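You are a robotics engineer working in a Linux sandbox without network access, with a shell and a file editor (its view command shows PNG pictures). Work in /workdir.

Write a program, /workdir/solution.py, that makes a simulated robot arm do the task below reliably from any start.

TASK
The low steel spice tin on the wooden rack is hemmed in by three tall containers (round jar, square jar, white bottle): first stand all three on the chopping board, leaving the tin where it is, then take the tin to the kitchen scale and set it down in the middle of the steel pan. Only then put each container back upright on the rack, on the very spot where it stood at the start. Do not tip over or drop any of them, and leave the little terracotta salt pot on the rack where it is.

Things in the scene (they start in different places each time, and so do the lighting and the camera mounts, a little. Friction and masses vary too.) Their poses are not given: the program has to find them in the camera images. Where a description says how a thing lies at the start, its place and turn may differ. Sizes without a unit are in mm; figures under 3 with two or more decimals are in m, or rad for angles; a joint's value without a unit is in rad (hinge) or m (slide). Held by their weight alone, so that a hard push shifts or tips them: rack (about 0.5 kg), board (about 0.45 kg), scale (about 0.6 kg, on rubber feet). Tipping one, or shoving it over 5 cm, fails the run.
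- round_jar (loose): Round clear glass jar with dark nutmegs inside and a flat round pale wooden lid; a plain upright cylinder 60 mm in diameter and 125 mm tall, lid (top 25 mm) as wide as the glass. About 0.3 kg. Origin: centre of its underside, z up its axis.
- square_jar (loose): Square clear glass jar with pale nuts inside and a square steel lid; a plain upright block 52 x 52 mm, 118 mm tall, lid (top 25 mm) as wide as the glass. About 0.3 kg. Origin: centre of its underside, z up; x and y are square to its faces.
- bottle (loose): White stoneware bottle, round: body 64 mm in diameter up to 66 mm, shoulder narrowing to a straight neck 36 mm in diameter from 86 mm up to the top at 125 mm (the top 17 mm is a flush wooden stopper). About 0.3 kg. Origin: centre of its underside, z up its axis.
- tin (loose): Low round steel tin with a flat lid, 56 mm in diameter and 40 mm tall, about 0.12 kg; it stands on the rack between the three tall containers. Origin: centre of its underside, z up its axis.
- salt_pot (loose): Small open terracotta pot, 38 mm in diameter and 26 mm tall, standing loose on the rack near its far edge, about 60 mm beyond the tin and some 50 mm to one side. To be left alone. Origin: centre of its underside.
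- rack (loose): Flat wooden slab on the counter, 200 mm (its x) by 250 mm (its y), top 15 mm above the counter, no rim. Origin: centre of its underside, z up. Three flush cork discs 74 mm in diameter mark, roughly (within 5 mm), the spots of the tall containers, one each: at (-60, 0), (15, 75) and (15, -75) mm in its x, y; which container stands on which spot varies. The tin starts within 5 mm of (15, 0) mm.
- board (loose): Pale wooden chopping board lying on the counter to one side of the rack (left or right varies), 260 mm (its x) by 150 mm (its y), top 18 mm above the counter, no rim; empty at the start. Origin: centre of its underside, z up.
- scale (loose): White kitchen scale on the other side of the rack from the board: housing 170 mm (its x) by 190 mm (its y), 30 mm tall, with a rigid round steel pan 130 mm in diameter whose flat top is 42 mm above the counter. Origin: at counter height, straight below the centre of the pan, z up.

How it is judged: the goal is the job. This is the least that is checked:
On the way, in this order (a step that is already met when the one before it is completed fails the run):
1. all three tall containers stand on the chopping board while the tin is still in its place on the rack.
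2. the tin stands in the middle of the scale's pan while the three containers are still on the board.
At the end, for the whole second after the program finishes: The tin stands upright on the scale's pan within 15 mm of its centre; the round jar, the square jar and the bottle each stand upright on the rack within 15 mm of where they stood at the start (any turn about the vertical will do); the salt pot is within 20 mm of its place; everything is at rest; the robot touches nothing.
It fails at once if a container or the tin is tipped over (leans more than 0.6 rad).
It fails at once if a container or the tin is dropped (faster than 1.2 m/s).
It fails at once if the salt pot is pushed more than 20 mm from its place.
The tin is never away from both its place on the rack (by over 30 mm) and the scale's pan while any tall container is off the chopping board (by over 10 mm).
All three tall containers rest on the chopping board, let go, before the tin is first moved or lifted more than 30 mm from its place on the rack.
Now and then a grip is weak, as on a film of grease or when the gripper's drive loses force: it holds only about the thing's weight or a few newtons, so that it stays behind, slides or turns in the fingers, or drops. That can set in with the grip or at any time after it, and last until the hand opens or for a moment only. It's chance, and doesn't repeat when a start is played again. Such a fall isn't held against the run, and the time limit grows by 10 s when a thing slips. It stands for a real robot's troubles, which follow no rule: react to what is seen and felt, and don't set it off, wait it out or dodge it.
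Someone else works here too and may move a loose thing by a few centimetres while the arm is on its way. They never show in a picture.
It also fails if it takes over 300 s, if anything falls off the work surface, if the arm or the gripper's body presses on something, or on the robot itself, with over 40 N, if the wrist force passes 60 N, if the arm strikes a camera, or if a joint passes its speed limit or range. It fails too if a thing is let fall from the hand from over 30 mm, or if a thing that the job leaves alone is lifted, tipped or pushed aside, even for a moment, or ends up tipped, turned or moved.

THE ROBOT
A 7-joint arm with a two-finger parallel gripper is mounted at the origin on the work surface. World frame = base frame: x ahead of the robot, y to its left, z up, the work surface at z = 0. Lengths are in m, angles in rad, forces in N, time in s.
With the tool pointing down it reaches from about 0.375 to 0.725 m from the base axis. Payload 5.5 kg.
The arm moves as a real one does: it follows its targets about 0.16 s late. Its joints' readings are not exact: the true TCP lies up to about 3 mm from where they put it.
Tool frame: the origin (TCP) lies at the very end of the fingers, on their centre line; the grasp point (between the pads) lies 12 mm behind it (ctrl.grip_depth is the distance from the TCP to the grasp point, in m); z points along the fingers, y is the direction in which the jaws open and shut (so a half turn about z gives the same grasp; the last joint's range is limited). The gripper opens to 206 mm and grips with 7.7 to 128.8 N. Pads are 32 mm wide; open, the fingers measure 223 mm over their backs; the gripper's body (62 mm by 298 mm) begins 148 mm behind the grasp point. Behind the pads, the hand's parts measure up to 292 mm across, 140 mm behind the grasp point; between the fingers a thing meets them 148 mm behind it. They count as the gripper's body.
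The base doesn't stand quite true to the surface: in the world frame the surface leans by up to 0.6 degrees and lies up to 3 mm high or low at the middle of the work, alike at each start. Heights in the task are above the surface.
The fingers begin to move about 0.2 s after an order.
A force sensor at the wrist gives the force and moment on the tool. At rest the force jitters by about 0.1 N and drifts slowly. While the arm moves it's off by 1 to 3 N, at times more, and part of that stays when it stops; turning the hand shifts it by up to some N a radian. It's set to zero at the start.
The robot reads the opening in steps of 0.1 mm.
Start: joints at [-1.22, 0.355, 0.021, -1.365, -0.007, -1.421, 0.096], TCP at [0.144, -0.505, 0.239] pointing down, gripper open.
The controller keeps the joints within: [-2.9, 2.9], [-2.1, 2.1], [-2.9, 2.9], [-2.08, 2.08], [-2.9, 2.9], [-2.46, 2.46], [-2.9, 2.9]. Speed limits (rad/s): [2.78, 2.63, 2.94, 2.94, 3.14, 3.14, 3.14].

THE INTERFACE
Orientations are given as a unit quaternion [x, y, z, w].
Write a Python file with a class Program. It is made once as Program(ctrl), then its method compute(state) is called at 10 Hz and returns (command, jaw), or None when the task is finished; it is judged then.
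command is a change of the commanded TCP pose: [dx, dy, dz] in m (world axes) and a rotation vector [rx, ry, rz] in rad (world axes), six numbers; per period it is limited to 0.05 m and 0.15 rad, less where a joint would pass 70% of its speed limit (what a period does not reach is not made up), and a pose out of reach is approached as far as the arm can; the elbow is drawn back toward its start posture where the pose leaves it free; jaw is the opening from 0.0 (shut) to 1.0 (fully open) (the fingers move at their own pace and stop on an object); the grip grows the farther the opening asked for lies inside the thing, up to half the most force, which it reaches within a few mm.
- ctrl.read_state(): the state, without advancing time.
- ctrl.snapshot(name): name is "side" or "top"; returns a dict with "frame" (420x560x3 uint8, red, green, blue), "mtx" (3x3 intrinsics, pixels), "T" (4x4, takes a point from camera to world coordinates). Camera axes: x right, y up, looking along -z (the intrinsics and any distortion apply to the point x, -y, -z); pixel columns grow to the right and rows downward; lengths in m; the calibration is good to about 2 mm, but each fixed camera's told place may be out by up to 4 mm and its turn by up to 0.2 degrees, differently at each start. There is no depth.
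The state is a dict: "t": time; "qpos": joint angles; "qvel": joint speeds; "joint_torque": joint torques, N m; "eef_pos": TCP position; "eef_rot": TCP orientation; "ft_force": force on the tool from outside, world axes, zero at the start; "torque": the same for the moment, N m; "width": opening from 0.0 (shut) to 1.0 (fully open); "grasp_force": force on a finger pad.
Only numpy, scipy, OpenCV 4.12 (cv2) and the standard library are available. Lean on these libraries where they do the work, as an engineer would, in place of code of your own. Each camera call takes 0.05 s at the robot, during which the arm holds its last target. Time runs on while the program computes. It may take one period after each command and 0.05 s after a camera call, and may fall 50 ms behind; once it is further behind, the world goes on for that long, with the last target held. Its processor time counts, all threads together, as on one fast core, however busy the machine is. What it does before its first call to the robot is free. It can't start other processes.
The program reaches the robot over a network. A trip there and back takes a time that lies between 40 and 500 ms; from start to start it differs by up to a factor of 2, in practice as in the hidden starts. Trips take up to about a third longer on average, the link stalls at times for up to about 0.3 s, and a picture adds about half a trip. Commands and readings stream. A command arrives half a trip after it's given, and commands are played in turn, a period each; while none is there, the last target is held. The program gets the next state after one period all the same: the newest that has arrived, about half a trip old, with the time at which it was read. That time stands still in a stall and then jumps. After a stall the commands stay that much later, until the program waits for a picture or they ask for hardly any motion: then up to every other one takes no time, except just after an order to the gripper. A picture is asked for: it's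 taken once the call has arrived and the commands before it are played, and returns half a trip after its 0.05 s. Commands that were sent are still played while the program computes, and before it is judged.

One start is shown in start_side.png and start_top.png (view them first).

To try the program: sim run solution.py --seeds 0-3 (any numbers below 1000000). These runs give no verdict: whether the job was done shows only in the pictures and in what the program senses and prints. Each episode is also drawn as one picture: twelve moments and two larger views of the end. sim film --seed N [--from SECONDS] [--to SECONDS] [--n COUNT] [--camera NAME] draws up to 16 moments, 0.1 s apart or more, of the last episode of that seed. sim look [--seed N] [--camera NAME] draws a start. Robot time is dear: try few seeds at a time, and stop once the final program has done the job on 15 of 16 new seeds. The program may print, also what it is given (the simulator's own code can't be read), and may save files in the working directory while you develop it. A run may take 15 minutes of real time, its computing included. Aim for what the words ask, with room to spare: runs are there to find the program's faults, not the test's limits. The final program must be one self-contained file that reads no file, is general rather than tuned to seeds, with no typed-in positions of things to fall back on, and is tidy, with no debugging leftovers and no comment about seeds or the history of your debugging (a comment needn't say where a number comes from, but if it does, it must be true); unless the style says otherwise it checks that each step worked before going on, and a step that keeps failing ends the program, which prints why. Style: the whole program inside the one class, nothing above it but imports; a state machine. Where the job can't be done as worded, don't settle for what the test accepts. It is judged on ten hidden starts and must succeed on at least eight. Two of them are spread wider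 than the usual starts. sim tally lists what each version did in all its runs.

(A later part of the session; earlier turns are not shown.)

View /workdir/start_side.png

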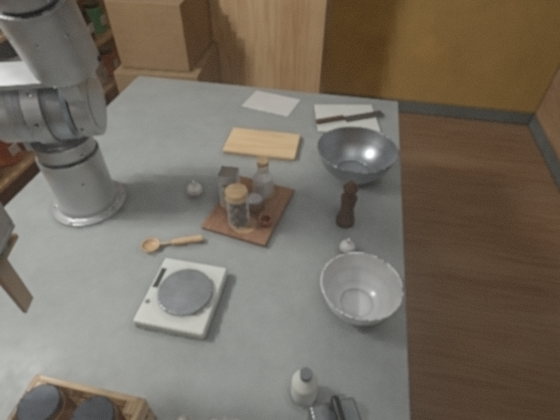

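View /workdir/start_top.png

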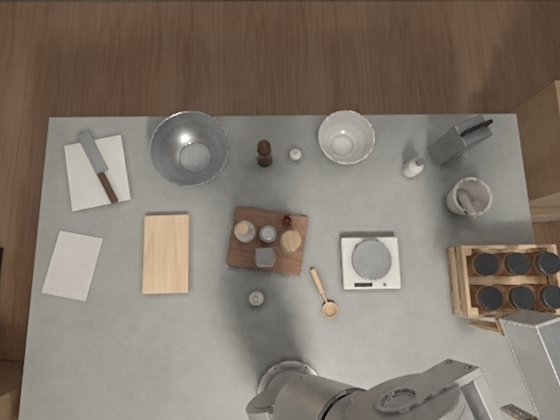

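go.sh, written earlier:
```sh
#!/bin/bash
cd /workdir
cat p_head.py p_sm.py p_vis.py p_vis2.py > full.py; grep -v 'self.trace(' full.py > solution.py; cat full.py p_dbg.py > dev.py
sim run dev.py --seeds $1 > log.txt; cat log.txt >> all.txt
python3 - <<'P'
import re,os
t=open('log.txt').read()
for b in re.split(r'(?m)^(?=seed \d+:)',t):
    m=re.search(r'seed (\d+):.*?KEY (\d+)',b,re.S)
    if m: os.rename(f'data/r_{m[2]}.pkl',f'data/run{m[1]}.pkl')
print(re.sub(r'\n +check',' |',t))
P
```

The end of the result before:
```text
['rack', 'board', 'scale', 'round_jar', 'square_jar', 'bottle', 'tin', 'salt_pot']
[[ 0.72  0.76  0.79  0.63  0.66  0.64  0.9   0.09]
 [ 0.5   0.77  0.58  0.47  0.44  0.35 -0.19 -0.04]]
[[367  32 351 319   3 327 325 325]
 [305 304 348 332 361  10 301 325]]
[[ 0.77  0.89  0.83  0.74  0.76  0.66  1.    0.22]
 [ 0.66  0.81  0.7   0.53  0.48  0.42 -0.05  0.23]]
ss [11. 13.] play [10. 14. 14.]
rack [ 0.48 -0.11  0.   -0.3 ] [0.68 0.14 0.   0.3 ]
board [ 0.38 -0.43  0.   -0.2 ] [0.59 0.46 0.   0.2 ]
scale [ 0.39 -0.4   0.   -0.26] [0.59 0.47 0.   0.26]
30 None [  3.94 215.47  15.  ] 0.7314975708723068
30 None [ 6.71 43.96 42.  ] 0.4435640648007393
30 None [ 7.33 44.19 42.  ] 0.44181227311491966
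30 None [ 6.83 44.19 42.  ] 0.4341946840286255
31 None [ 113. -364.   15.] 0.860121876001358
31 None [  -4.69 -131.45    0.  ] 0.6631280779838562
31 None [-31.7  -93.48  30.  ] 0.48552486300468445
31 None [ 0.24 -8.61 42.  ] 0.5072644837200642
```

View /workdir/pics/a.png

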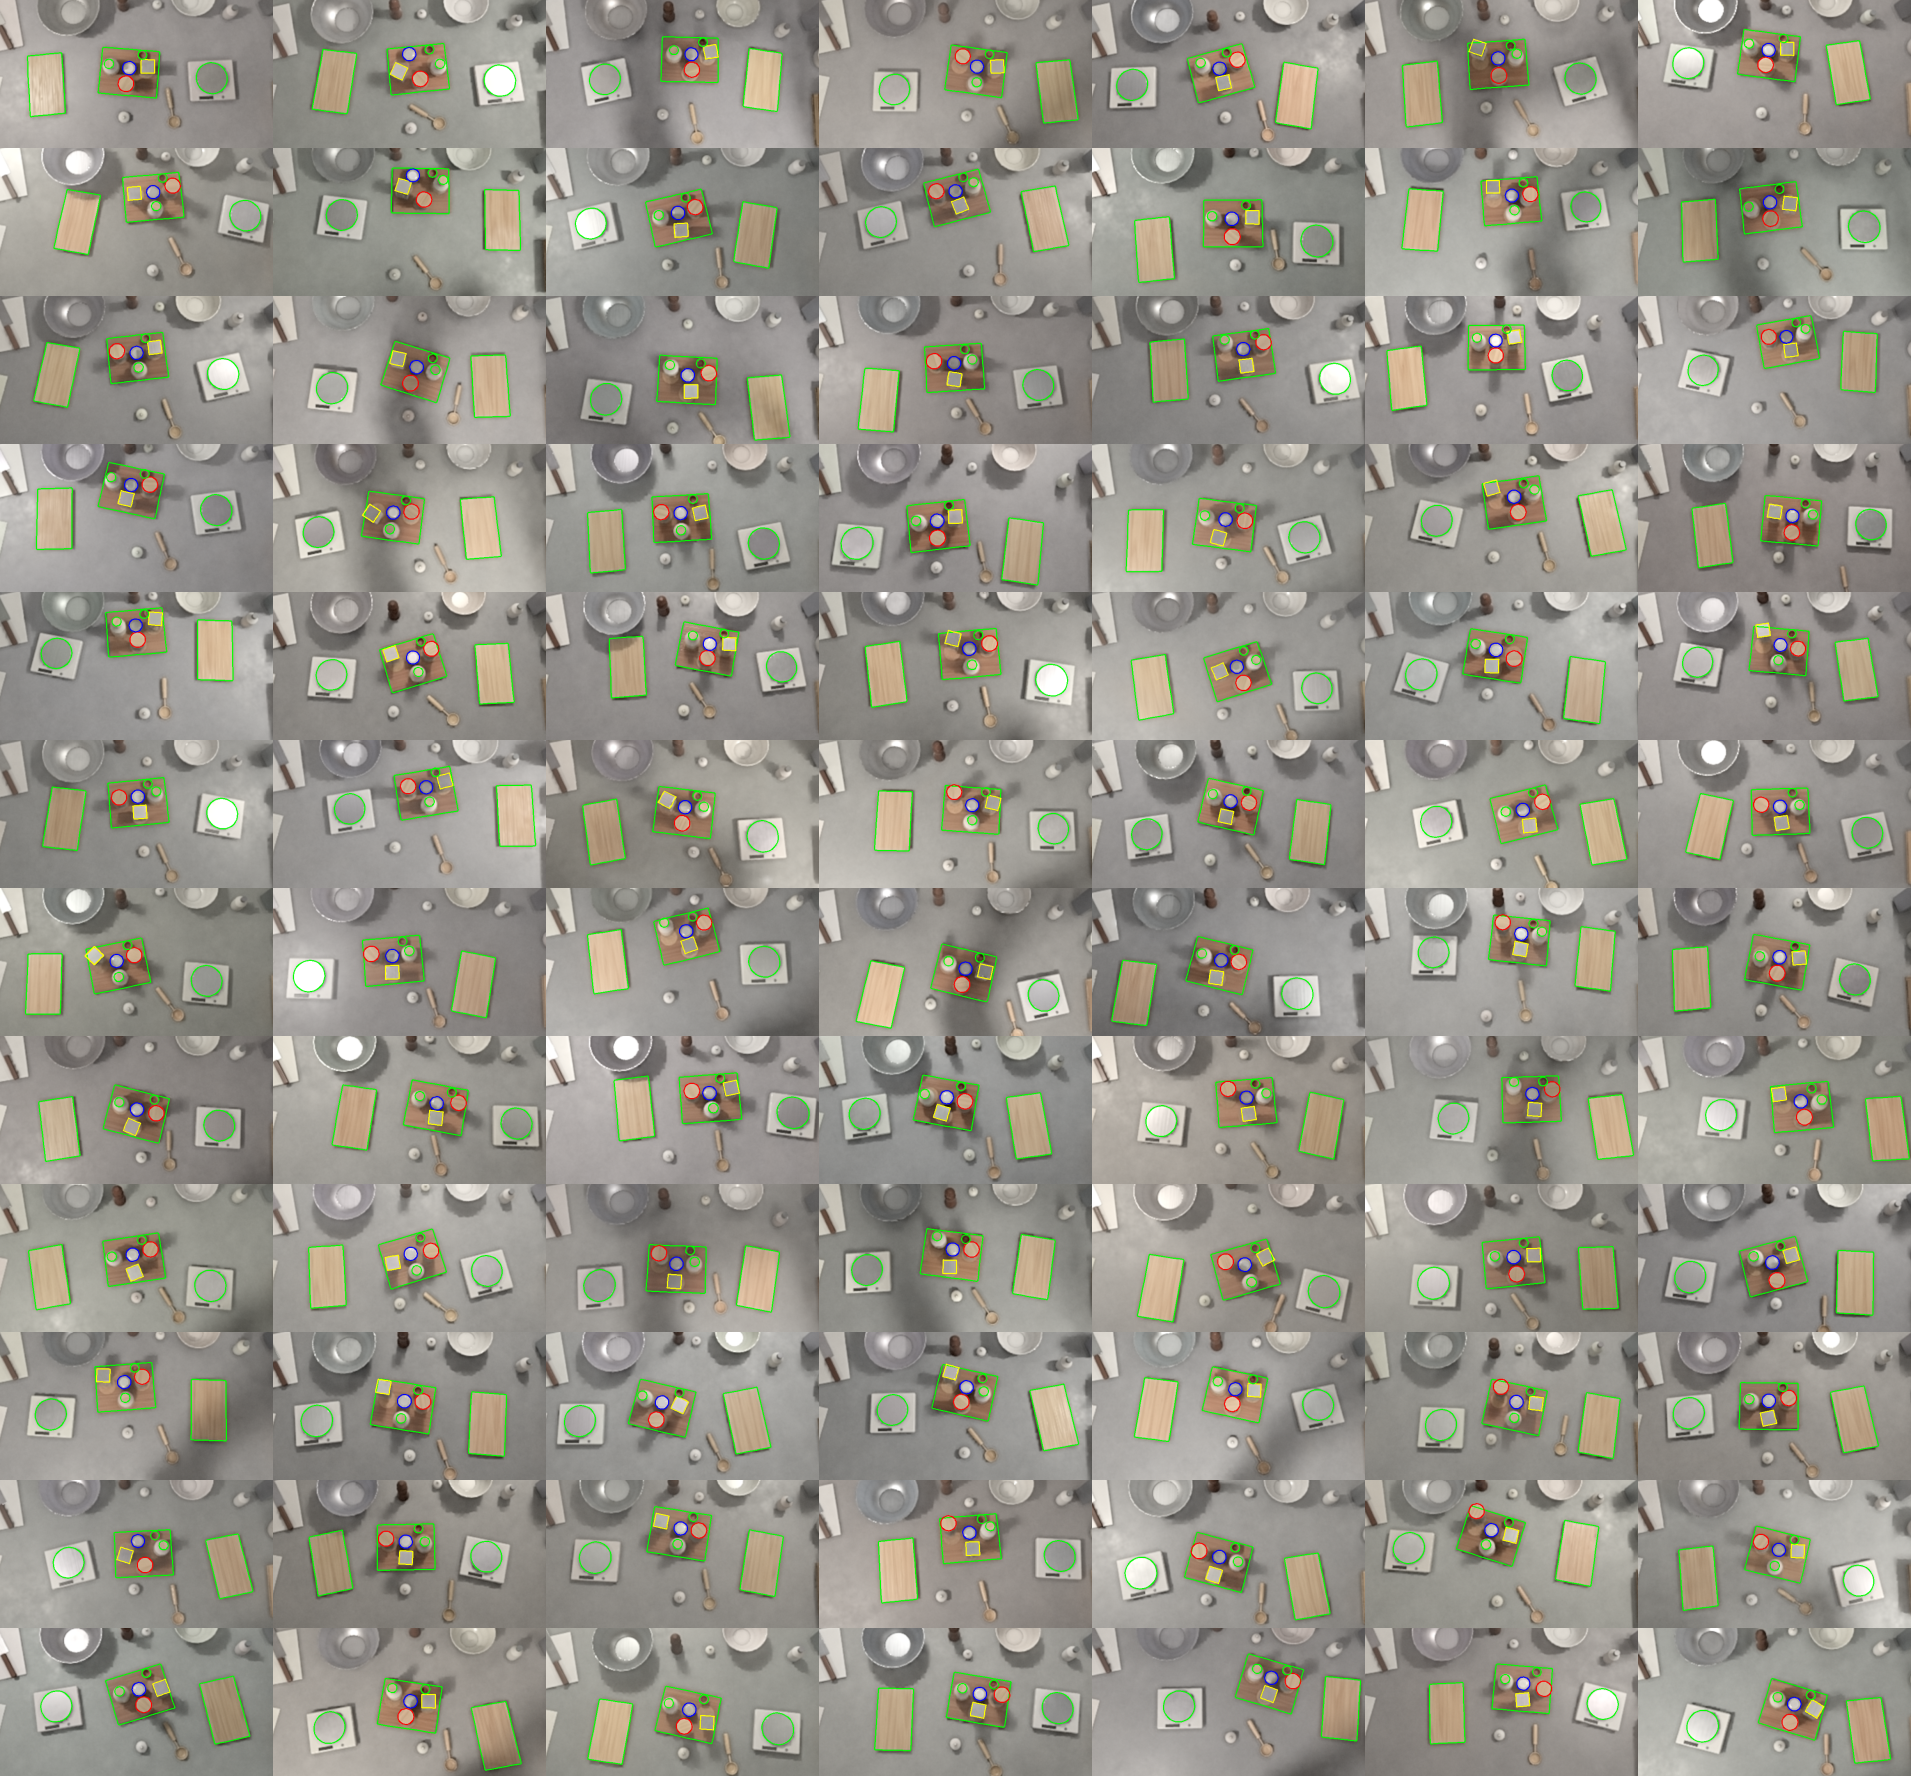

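```bash
cd /workdir; sed -i '/^for s in(30,31)/,$d' t6.py; cat >> t6.py <<'E'
C3=Program.CONTAINERS
for k,f in dict(far=lambda r:-max(np.hypot(*r[6][n][:2]) for n in C3),board=lambda r:-np.hypot(*r[6]['board'][:2]),ss=lambda r:-np.hypot(*r[3]),tight=lambda r:min(np.hypot(*(r[6][a]-r[6][b])[:2]) for a in C3 for b in C3 if a<b),bowl=lambda r:min(np.hypot(*(r[6][n][:2]-[.8,.29])) for n in C3)).items(): print(k,[(r[0],round(abs(f(r)),3)) for r in sorted(G,key=f)[:3]])
E
OPENBLAS_NUM_THREADS=1 python3 t6.py | tail -5 | tee ext.txt; S=$(python3 -c "
import re;print(','.join(sorted({re.search(r'\((\d+),',l)[1] for l in open('ext.txt')}|{'32'})))"); echo $S; ./go.sh $S | grep -v -E ' to the |KEY|printed' | cut -c1-175
```

```text
far [(325, np.float64(0.702)), (10, np.float64(0.701)), (344, np.float64(0.687))]
board [(3, np.float64(0.701)), (344, np.float64(0.668)), (23, np.float64(0.668))]
ss [(338, np.float64(0.015)), (377, np.float64(0.014)), (309, np.float64(0.013))]
tight [(30, np.float64(0.087)), (367, np.float64(0.088)), (376, np.float64(0.089))]
bowl [(318, np.float64(0.192)), (325, np.float64(0.192)), (4, np.float64(0.197))]
3,30,318,32,325,338
seed 3: ran (163.79 s, 3.26 s of it while the program computed)
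  peaks (forces smoothed over 0.04 s; joint_speed as a share of its limit): {'wrist_N': 28.5, 'joint_speed': 0.44}; upsets: ['board was moved 25 mm at 5.6 s']
    [ 16.1 s] the board seems to have moved by 24 mm
      look squ 0.71 bot 0.79 rou 0.65 tin 1.10 sal 0.57 | moved {} | err [-0.5  1.5] dz -0.1 hs [-0.2  0.8]
      look rou 0.68 squ 0.72 bot 0.60 tin 1.10 sal 0.56 | moved {} | err [ 0. -1.] dz -0.2 hs [-0.2  0.8]
      look rou 0.74 bot 0.60 squ 0.64 tin 0.94 sal 0.55 | moved {} | err [-1.5 -1.5] dz -0.7 hs [-0.3  1.3]
      look rou 0.74 squ 0.65 bot 0.60 tin 0.61 sal 0.55 | moved {} | err [ 1.5 -0. ] dz 2.1 hs [-0.8  2.4]
      look rou 0.68 bot 0.61 squ 0.71 tin 0.61 sal 0.57 | moved {} | err [ 2.5 -1. ] dz 1.4 hs [-0.8  2.4]
      look rou 0.65 squ 0.72 bot 0.76 tin 0.61 sal 0.55 | moved {} | err [ 1. -1.] dz 1.0 hs [-1.1  2.8]
      look squ 0.71 bot 0.75 rou 0.89 tin 0.62 sal 0.49 | moved {} | err [ 0.5 -1. ] dz 0.9 hs [-1.1  2.8]
    [162.0 s] done; seen off their goals by: tin 2 mm, round_jar 1 mm, square_jar 3 mm, bottle 1 mm
      FINAL [1.1 2.7 1.4 1.5] ss [-0.5  2. ]
seed 30: ran (156.46 s, 3.49 s of it while the program computed)
  peaks (forces smoothed over 0.04 s; joint_speed as a share of its limit): {'wrist_N': 35.6, 'joint_speed': 0.48}
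      look rou 0.78 bot 0.85 squ 0.64 tin 1.10 sal 0.51 | moved {} | err [-1. -0.] dz 1.7 hs [0.6 0.8]
      look squ 0.65 bot 0.84 rou 0.56 tin 1.11 sal 0.50 | moved {} | err [-1.5 -3. ] dz 2.0 hs [1.7 0.6]
      look rou 0.65 squ 0.65 bot 0.66 tin 0.87 sal 0.53 | moved {} | err [-0.   0.5] dz 1.9 hs [2. 3.]
      look rou 0.65 squ 0.65 bot 0.66 tin 0.63 sal 0.54 | moved {} | err [ 0.5 -2.5] dz -0.2 hs [1.9 2.9]
      look rou 0.57 squ 0.65 bot 0.83 tin 0.64 sal 0.52 | moved {} | err [ 0.  -0.5] dz -1.1 hs [1.9 2.9]
      look squ 0.65 bot 0.84 rou 0.78 tin 0.63 sal 0.52 | moved {} | err [0.5 0. ] dz -1.1 hs [1.9 2.9]
      look rou 0.77 bot 0.85 squ 0.75 tin 0.64 sal 0.52 | moved {} | err [-0.5 -1. ] dz -0.9 hs [1.9 2.8]
    [154.7 s] done; seen off their goals by: tin 3 mm, round_jar 1 mm, square_jar 1 mm, bottle 1 mm
      FINAL [0.5 1.1 0.5 2.5] ss [1.5 2. ]
seed 318: ran (171.26 s, 3.66 s of it while the program computed)
  peaks (forces smoothed over 0.04 s; joint_speed as a share of its limit): {'wrist_N': 27.27, 'joint_speed': 0.35}
      look rou 0.78 squ 0.80 bot 0.48 tin 1.10 sal 0.24 | moved {} | err [1.5 1. ] dz 1.9 hs [0.4 1.2]
      look rou 0.77 bot 0.49 squ 0.74 tin 1.11 sal 0.24 | moved {} | err [1.  1.5] dz 2.0 hs [0.7 0.7]
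      look squ 0.74 bot 0.49 rou 0.44 tin 0.99 sal 0.33 | moved {'round_jar': [-5.0, 3.0]} | err [-5.   2.5] dz 2.2 hs [-0.7 -0.6]
      look rou 0.46 squ 0.74 bot 0.49 tin 0.69 sal 0.39 | moved {} | err [-1.5  0. ] dz -0.1 hs [ 0.7 -0.2]
      look squ 0.74 bot 0.49 rou 0.80 tin 0.69 sal 0.31 | moved {} | err [-1.  -1.5] dz -1.2 hs [ 0.7 -0.2]
      look rou 0.80 bot 0.49 squ 0.79 tin 0.68 sal 0.30 | moved {} | err [ 0. -1.] dz -1.2 hs [ 1.3 -0.1]
      WEAK True lift t 153.3 +0.1 F 53.8
      WEAK False lift t 153.4 +0.2 F 64.4
      look rou 0.82 squ 0.79 bot 0.65 tin 0.68 sal 0.29 | moved {} | err [ 1.  -1.5] dz -1.1 hs [1.4 0.1]
    [169.3 s] done; seen off their goals by: tin 2 mm, round_jar 2 mm, square_jar 1 mm, bottle 2 mm
      FINAL [1.8 1.  1.8 1.5] ss [1. 3.]
seed 32: ran (55.43 s, 3.04 s of it while the program computed)
  peaks (forces smoothed over 0.04 s; joint_speed as a share of its limit): {'wrist_N': 28.42, 'joint_speed': 0.59}
      look rou 0.76 squ 0.90 bot 0.38 tin 1.15 sal 0.55 | moved {} | err [-1.   2.5] dz 1.9 hs [-0.6  1. ]
      look squ 0.87 bot 0.40 rou 0.36 | moved {} | err [0. 0.] dz 2.1 hs [ 0.9 -1.2]
      look squ 0.87 bot 0.40 rou 0.37 | moved {} | err [0. 0.] dz 2.1 hs [ 0.9 -1.2]
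      look squ 0.88 bot 0.40 rou 0.37 | moved {} | err [0. 0.] dz 2.1 hs [ 0.9 -1.2]
    [ 49.7 s] giving up: cannot find the round_jar standing upright
seed 325: ran (155.01 s, 3.67 s of it while the program computed)
  peaks (forces smoothed over 0.04 s; joint_speed as a share of its limit): {'wrist_N': 28.52, 'joint_speed': 0.36}; upsets: ['board was moved 24 mm at 14.6 s']
    [ 16.4 s] the board seems to have moved by 19 mm
      look rou 0.81 bot 0.78 squ 0.68 tin 1.04 sal 0.40 | moved {'salt_pot': [4.0, -19.0]} | err [-2.5 -0.5] dz 0.0 hs [-1.2  3.2]
      look squ 0.69 bot 0.77 rou 0.58 tin 1.11 sal 0.49 | moved {} | err [ 1.  -0.5] dz -0.6 hs [1.  3.1]
      look rou 0.59 squ 0.68 bot 0.63 tin 0.86 sal 0.43 | moved {} | err [-0.5 -3.5] dz -1.1 hs [1.  3.1]
      look rou 0.59 squ 0.68 bot 0.64 tin 0.67 sal 0.43 | moved {} | err [ 0.5 -2. ] dz 1.7 hs [0.5 3.6]
      look rou 0.58 squ 0.69 bot 0.81 tin 0.67 sal 0.49 | moved {} | err [ 2.  -0.5] dz 1.5 hs [0.5 3.6]
      look squ 0.68 bot 0.82 rou 0.84 tin 0.67 sal 0.49 | moved {} | err [ 1.  -1.5] dz 1.4 hs [0.3 3.9]
      look rou 0.85 bot 0.79 squ 0.82 tin 0.67 sal 0.13 | moved {'salt_pot': [0.0, 14.0]} | err [ 1.5 -1.5] dz 0.7 hs [0.4 4.3]
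    [153.3 s] done; seen off their goals by: tin 2 mm, round_jar 2 mm, square_jar 2 mm, bottle 2 mm
      FINAL [1.8 2.1 2.1 2.1] ss [-3.  8.]
seed 338: ran (151.24 s, 3.73 s of it while the program computed)
  peaks (forces smoothed over 0.04 s; joint_speed as a share of its limit): {'wrist_N': 42.03, 'joint_speed': 0.49}
      look squ 0.79 bot 0.84 rou 0.66 tin 1.12 sal 0.45 | moved {} | err [-1.   1.5] dz 1.8 hs [-3.6  4.6]
      look rou 0.68 bot 0.84 squ 0.62 tin 1.12 sal 0.44 | moved {} | err [1.5 0. ] dz 1.7 hs [-4.5  4.1]
      look rou 0.68 squ 0.62 bot 0.58 tin 0.90 sal 0.51 | moved {} | err [ 1. -3.] dz 1.8 hs [-4.3  3.6]
      look rou 0.68 squ 0.62 bot 0.59 tin 0.72 sal 0.52 | moved {'tin': [-1.0, -6.0]} | err [-0.5 -5.5] dz -0.2 hs [-4.   3.5]
      look rou 0.68 squ 0.62 bot 0.84 tin 0.75 sal 0.47 | moved {} | err [-1.  -3.5] dz -0.9 hs [-4.   3.5]
      look rou 0.67 bot 0.85 squ 0.76 tin 0.75 sal 0.46 | moved {'square_jar': [-1.0, -4.0]} | err [-1.  -4.5] dz -1.0 hs [-3.1  3.5]
      look squ 0.81 bot 0.86 rou 0.78 tin 0.75 sal 0.45 | moved {} | err [ 0. -2.] dz -0.9 hs [-4.2  5.1]
    [149.5 s] done; seen off their goals by: tin 6 mm, round_jar 2 mm, square_jar 5 mm, bottle 4 mm
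      FINAL [2.  4.6 3.6 5.5] ss [-9.  11.5]
seed 3 drawn, picture: /workdir/pics/film_155_3.png
seed 30 drawn, picture: /workdir/pics/film_155_30.png
seed 32 drawn, picture: /workdir/pics/film_155_32.png
seed 318 drawn, picture: /workdir/pics/film_155_318.png
seed 325 drawn, picture: /workdir/pics/film_155_325.png
seed 338 drawn, picture: /workdir/pics/film_155_338.png
6 run
```

```bash
cd /workdir; python3 td.py 338 30; sim tally | tail -2; cat > z.py <<'E'
from t3 import *
from t1 import draw
ims=[]
for s,k,c in((32,1,'board'),(318,2,'board'),(325,0,'salt_pot'),(325,6,'salt_pot')):
  for i,p in enumerate(replay(s)):
    if i==k:
      p.poses=dict(p.poses); p.track_everything()
      for v in(p.top,p.side):
        ims.append(draw(p,v,p.ctrl.d[v['camera']]['frame'],p.CONTAINERS+('salt_pot',),p.poses[c][:3]+[0,0,.05],45,5))
        print(s,v['camera'],[(n,round(p.fit([v],n,p.poses[n]),2),round(p.fit([v['foreground']],n,p.poses[n]),2),round(p.fit([dict(v,edge=v['edge']*0)],n,p.poses[n]),2)) for n in('round_jar','bottle')])
      break
sheet(ims,4,'pics/b.png')
E
python3 z.py | sed 's/np.float64//g'
```

View /workdir/pics/b.png

```text
338 [(59.9, 59.6, 12, 30), (52.1, 51.85, 11, 23), (35.7, 35.47, 13, 31), (55.5, 55.32, 11, 24), (35.7, 35.47, 13, 32), (54.1, 53.51, 24, 39), (59.9, 59.6, 12, 27)] {'grip': 3, 'lift': 5, 'carry': 6}
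30 [(52.5, 52.06, 20, 35), (59.9, 59.6, 12, 25), (35.7, 35.47, 10, 24), (55.5, 55.32, 11, 23), (35.7, 35.47, 11, 23), (59.9, 59.6, 12, 25), (52.2, 51.85, 14, 22)] {'grip': 4, 'lift': 5, 'carry': 6}
version 14, dev.py: 6 runs, on seeds 3,30,32,318,325,338; peak wrist force 42 N, highest fall 0 mm, largest shift of a thing to be left alone 339 mm
The program as it stands hasn't run.
32 top [('round_jar', (-0.09), (-0.08), (-0.18)), ('bottle', (0.34), (0.29), (0.07))]
32 side [('round_jar', (-0.03), (-0.02), (-0.03)), ('bottle', (0.34), (0.32), (0.07))]
318 top [('round_jar', (0.36), (0.25), (-0.02)), ('bottle', (0.4), (0.39), (0.13))]
318 side [('round_jar', (0.52), (0.49), (0.08)), ('bottle', (0.44), (0.4), (0.14))]
325 top [('round_jar', (0.78), (0.78), (0.17)), ('bottle', (0.71), (0.71), (0.19))]
325 side [('round_jar', (0.67), (0.67), (0.22)), ('bottle', (0.68), (0.68), (0.24))]
325 top [('round_jar', (0.85), (0.85), (0.19)), ('bottle', (0.73), (0.73), (0.19))]
325 side [('round_jar', (0.67), (0.67), (0.22)), ('bottle', (0.66), (0.66), (0.24))]
```

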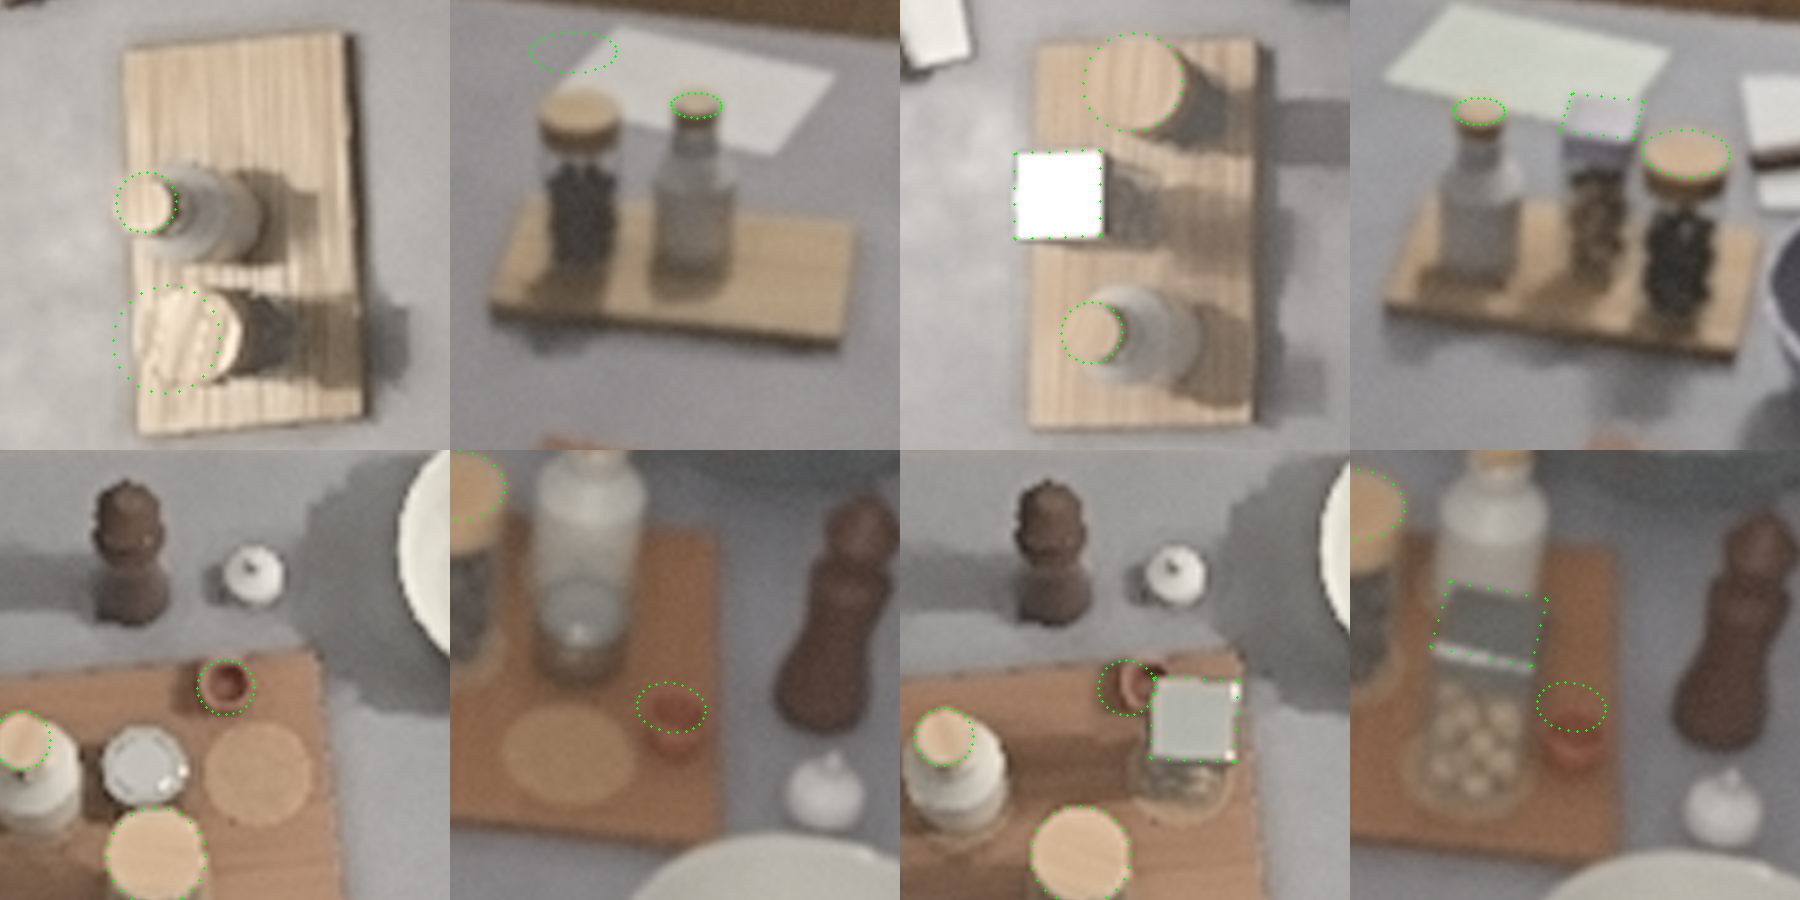

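```bash
cd /workdir; python3 - <<'E'
from ed import *
sub('p_vis.py',"        wood = np.clip((warmth - 0.125) / 0.05, -1, 1)\n","        # Glare adds white, so brightness counts against a warm colour only up to a point.\n        wood = np.clip(((red - blue) / np.minimum(red + blue, 320) - 0.125) / 0.05, -1, 1)\n")
sub('p_vis2.py',"min(self.fit([v], name, pose) for v in views) < 0.12","self.fit(views[1:], name, pose) < 0.15")
sub('p_sm.py','''        putting_back = place''','''        yield from self.creep_down(place[2] + 0.003, 0.003, pressing)
        self.opening = max(self.opening, self.hand_width() - self.LIGHT_GRIP / self.GRIP_STIFFNESS)
        putting_back = place''')
E
sed -i 's/for s in range(19)/for s in [32,318,325,338,5,9,12,15,17,18]/' t5.py; export OPENBLAS_NUM_THREADS=1; python3 t5.py; python3 t6.py | head -8;  ./go.sh 32 | grep -v -E ' to the |KEY|printed' | cut -c1-175; python3 td.py 32
```

```text
32 [0.3  0.47] [0.86 0.7 ] [0.36 0.32]
318 [0.4  0.52] [0.76 0.53] [0.45 0.41]
325 [0.59 0.54] [0.73 0.44] [0.49 0.66]
338 [0.59 0.55] [0.51 0.54] [0.49 0.57]
5 [0.43 0.55] [0.56 0.55] [0.47 0.4 ]
9 [0.57 0.53] [0.58 0.52] [0.55 0.34]
12 [0.45 0.65] [0.77 0.41] [0.44 0.61]
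missing round_jar
missing round_jar
missing round_jar
missing round_jar
missing round_jar
15 [0.33 0.01] [0.62 0.46] [0.52 0.58]
17 [0.49 0.57] [0.64 0.53] [0.4  0.48]
18 [0.71 0.52] [0.62 0.49] [0.6  0.33]
['rack', 'board', 'scale', 'round_jar', 'square_jar', 'bottle', 'tin', 'salt_pot']
[[ 0.72  0.76  0.79  0.65  0.66  0.67  0.9   0.09]
 [ 0.5   0.77  0.57  0.47  0.43  0.35 -0.19 -0.04]]
[[367  32 351 319   3 365 325 325]
 [305 304 348 332  30 331 301 325]]
[[ 0.77  0.89  0.83  0.81  0.76  0.71  1.    0.22]
 [ 0.66  0.81  0.69  0.54  0.49  0.44 -0.05  0.23]]
ss [11.5 13. ] play [10. 14. 14.]
seed 32: ran (174.03 s, 3.22 s of it while the program computed)
  peaks (forces smoothed over 0.04 s; joint_speed as a share of its limit): {'wrist_N': 28.17, 'joint_speed': 0.46}
      look rou 0.80 squ 0.90 bot 0.44 tin 1.15 sal 0.55 | moved {} | err [-1.   1.5] dz 1.8 hs [-0.6  0.8]
      look squ 0.87 bot 0.45 rou 0.46 tin 1.15 sal 0.54 | moved {'round_jar': [1.0, 5.0]} | err [0.5 5. ] dz 2.0 hs [ 0.8 -0.6]
      look rou 0.48 bot 0.45 squ 0.73 tin 0.96 sal 0.46 | moved {} | err [0.5 0.5] dz 1.9 hs [-2.4 -4.9]
      WEAK True lift t 75.7 +0.2 F 3.3
    [ 75.7 s] the grip on the tin is weak
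      look rou 0.48 squ 0.73 bot 0.45 tin 0.97 sal 0.46 | moved {} | err [-0.5 -2.5] dz 1.9 hs [-2.8 -5.4]
      look rou 0.48 squ 0.73 bot 0.45 tin 0.75 sal 0.49 | moved {} | err [-1.5 -2. ] dz -0.4 hs [-2.8 -5.4]
      look rou 0.48 bot 0.45 squ 0.87 tin 0.75 sal 0.59 | moved {} | err [-2.5 -1. ] dz -1.1 hs [-2.8 -5.4]
      look squ 0.90 bot 0.44 rou 0.80 tin 0.75 sal 0.61 | moved {} | err [ 0.5 -0.5] dz -1.3 hs [-0.8 -5. ]
      look rou 0.80 squ 0.91 bot 0.64 tin 0.75 sal 0.59 | moved {} | err [-1.5 -1. ] dz -1.0 hs [-0.9 -5. ]
    [172.2 s] done; seen off their goals by: tin 3 mm, round_jar 1 mm, square_jar 3 mm, bottle 2 mm
      FINAL [0.7 2.7 1.8 2.5] ss [-1.5  2. ]
seed 32 drawn, picture: /workdir/pics/film_156_32.png
1 run

32 [(35.8, 35.55, 12, 28), (59.9, 59.72, 9, 20), (52.1, 51.91, 10, 22), (55.7, 55.66, 6, 2), (55.5, 55.34, 10, 22), (52.2, 51.91, 11, 18), (59.9, 59.72, 9, 20), (35.8, 35.65, 10, 23)] {'grip': 4, 'lift': 8, 'carry': 6}
```

```bash
cd /workdir; grep -n -i -E 'trace|seed|pickle|open\(' solution.py; awk 'length>110' solution.py; wc -l solution.py; sim run solution.py --seeds 500-515 | tee f3.txt | grep -v -E ' to the |printed|drawn'; sim tally | tail -3
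python3 - <<'E'
import re,cv2
from viz import *
t=open('f3.txt').read()
for b in re.split(r'(?m)^(?=seed \d+:)',t)[1:]: print(b[5:8],''.join(x[0] for x in re.findall(r' to the (\w+)',b)),end='; ')
sheet([cv2.imread(f)[800:1030,70:530,::-1] for f in re.findall(r'picture: (\S+)',t)],4,'pics/a.png')
E
```

View /workdir/pics/a.png

```text
836 solution.py
seed 500: ran (155.24 s, 3.07 s of it while the program computed)
  peaks (forces smoothed over 0.04 s; joint_speed as a share of its limit): {'wrist_N': 26.47, 'joint_speed': 0.49}; upsets: ['board was moved 22 mm at 14.7 s']
    [ 16.6 s] the board seems to have moved by 21 mm
    [153.5 s] done; seen off their goals by: tin 3 mm, round_jar 3 mm, square_jar 7 mm, bottle 3 mm
seed 501: ran (159.88 s, 3.32 s of it while the program computed)
  peaks (forces smoothed over 0.04 s; joint_speed as a share of its limit): {'wrist_N': 24.9, 'joint_speed': 0.48}
    [158.1 s] done; seen off their goals by: tin 1 mm, round_jar 2 mm, square_jar 3 mm, bottle 1 mm
seed 502: ran (163.97 s, 3.43 s of it while the program computed)
  peaks (forces smoothed over 0.04 s; joint_speed as a share of its limit): {'wrist_N': 23.44, 'joint_speed': 0.46}; upsets: ['board was moved 20 mm at 6.1 s']
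    [ 17.0 s] the board seems to have moved by 27 mm
    [162.2 s] done; seen off their goals by: tin 3 mm, round_jar 4 mm, square_jar 3 mm, bottle 1 mm
seed 503: ran (163.84 s, 3.51 s of it while the program computed)
  peaks (forces smoothed over 0.04 s; joint_speed as a share of its limit): {'wrist_N': 22.1, 'joint_speed': 0.54}
    [162.0 s] done; seen off their goals by: tin 3 mm, round_jar 1 mm, square_jar 3 mm, bottle 2 mm
seed 504: ran (203.49 s, 3.45 s of it while the program computed)
  peaks (forces smoothed over 0.04 s; joint_speed as a share of its limit): {'wrist_N': 30.43, 'joint_speed': 0.43}
    [ 80.1 s] the grip on the tin is weak
    [ 99.9 s] the grip on the tin is weak
    [201.6 s] done; seen off their goals by: tin 2 mm, round_jar 1 mm, square_jar 3 mm, bottle 3 mm
seed 505: ran (158.58 s, 3.52 s of it while the program computed)
  peaks (forces smoothed over 0.04 s; joint_speed as a share of its limit): {'wrist_N': 27.06, 'joint_speed': 0.49}
    [156.8 s] done; seen off their goals by: tin 3 mm, round_jar 2 mm, square_jar 2 mm, bottle 3 mm
seed 506: ran (157.68 s, 3.66 s of it while the program computed)
  peaks (forces smoothed over 0.04 s; joint_speed as a share of its limit): {'wrist_N': 23.68, 'joint_speed': 0.31}; upsets: ['board was moved 34 mm at 14.1 s']
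    [ 16.3 s] the board seems to have moved by 35 mm
    [155.9 s] done; seen off their goals by: tin 2 mm, round_jar 3 mm, square_jar 3 mm, bottle 2 mm
seed 507: ran (166.37 s, 3.42 s of it while the program computed)
  peaks (forces smoothed over 0.04 s; joint_speed as a share of its limit): {'wrist_N': 25.79, 'joint_speed': 0.41}
    [164.5 s] done; seen off their goals by: tin 0 mm, round_jar 3 mm, square_jar 1 mm, bottle 2 mm
seed 508: ran (164.34 s, 3.15 s of it while the program computed)
  peaks (forces smoothed over 0.04 s; joint_speed as a share of its limit): {'wrist_N': 23.66, 'joint_speed': 0.44}; upsets: ['board was moved 34 mm at 14.8 s']
    [ 16.9 s] the board seems to have moved by 34 mm
    [162.6 s] done; seen off their goals by: tin 3 mm, round_jar 2 mm, square_jar 2 mm, bottle 2 mm
seed 509: ran (148.25 s, 3.52 s of it while the program computed)
  peaks (forces smoothed over 0.04 s; joint_speed as a share of its limit): {'wrist_N': 24.07, 'joint_speed': 0.49}
    [146.6 s] done; seen off their goals by: tin 1 mm, round_jar 2 mm, square_jar 1 mm, bottle 1 mm
seed 510: ran (167.27 s, 3.72 s of it while the program computed)
  peaks (forces smoothed over 0.04 s; joint_speed as a share of its limit): {'wrist_N': 28.42, 'joint_speed': 0.46}
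    [165.3 s] done; seen off their goals by: tin 1 mm, round_jar 2 mm, square_jar 2 mm, bottle 1 mm
seed 511: ran (150.31 s, 3.06 s of it while the program computed)
  peaks (forces smoothed over 0.04 s; joint_speed as a share of its limit): {'wrist_N': 24.77, 'joint_speed': 0.42}
    [148.6 s] done; seen off their goals by: tin 3 mm, round_jar 2 mm, square_jar 3 mm, bottle 2 mm
seed 512: ran (164.47 s, 3.52 s of it while the program computed)
  peaks (forces smoothed over 0.04 s; joint_speed as a share of its limit): {'wrist_N': 28.66, 'joint_speed': 0.39}
    [162.7 s] done; seen off their goals by: tin 3 mm, round_jar 3 mm, square_jar 3 mm, bottle 2 mm
seed 513: ran (169.94 s, 3.07 s of it while the program computed)
  peaks (forces smoothed over 0.04 s; joint_speed as a share of its limit): {'wrist_N': 26.5, 'joint_speed': 0.45}; upsets: ['board was moved 31 mm at 14.3 s']
    [ 16.7 s] the board seems to have moved by 30 mm
    [168.0 s] done; seen off their goals by: tin 5 mm, round_jar 2 mm, square_jar 3 mm, bottle 1 mm
seed 514: ran (164.65 s, 3.6 s of it while the program computed)
  peaks (forces smoothed over 0.04 s; joint_speed as a share of its limit): {'wrist_N': 22.89, 'joint_speed': 0.46}
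    [162.8 s] done; seen off their goals by: tin 2 mm, round_jar 3 mm, square_jar 2 mm, bottle 2 mm
seed 515: ran (154.86 s, 3.47 s of it while the program computed)
  peaks (forces smoothed over 0.04 s; joint_speed as a share of its limit): {'wrist_N': 24.66, 'joint_speed': 0.4}
    [153.2 s] done; seen off their goals by: tin 1 mm, round_jar 1 mm, square_jar 1 mm, bottle 3 mm
16 run
version 14, dev.py: 6 runs, on seeds 3,30,32,318,325,338; peak wrist force 42 N, highest fall 0 mm, largest shift of a thing to be left alone 339 mm
version 15, dev.py: 1 runs, on seeds 32; peak wrist force 28 N, highest fall 0 mm, largest shift of a thing to be left alone 3 mm
version 16, solution.py as it stands: 16 runs, on seeds 500-515; peak wrist force 30 N, highest fall 0 mm, largest shift of a thing to be left alone 7 mm
500 bbbsrrr; 501 bbbsrrr; 502 bbbsrrr; 503 bbbsrrr; 504 bbbsssrrr; 505 bbbsrrr; 506 bbbsrrr; 507 bbbsrrr; 508 bbbsrrr; 509 bbbsrrr; 510 bbbsrrr; 511 bbbsrrr; 512 bbbsrrr; 513 bbbsrrr; 514 bbbsrrr; 515 bbbsrrr;
```

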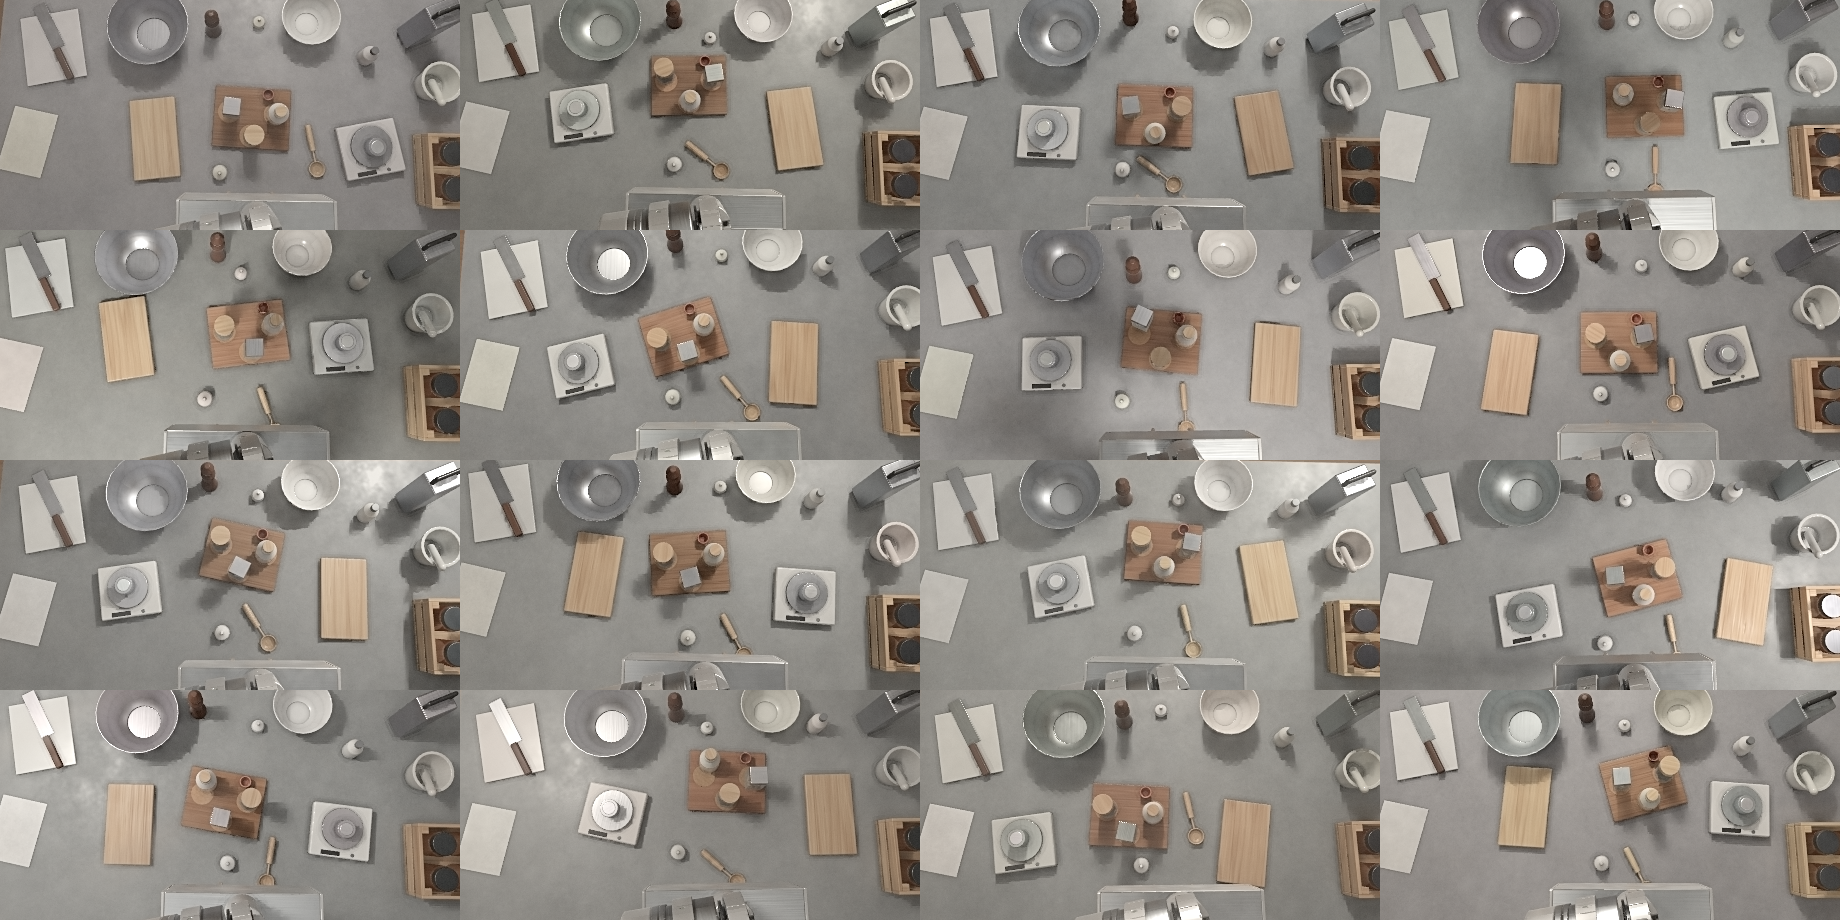

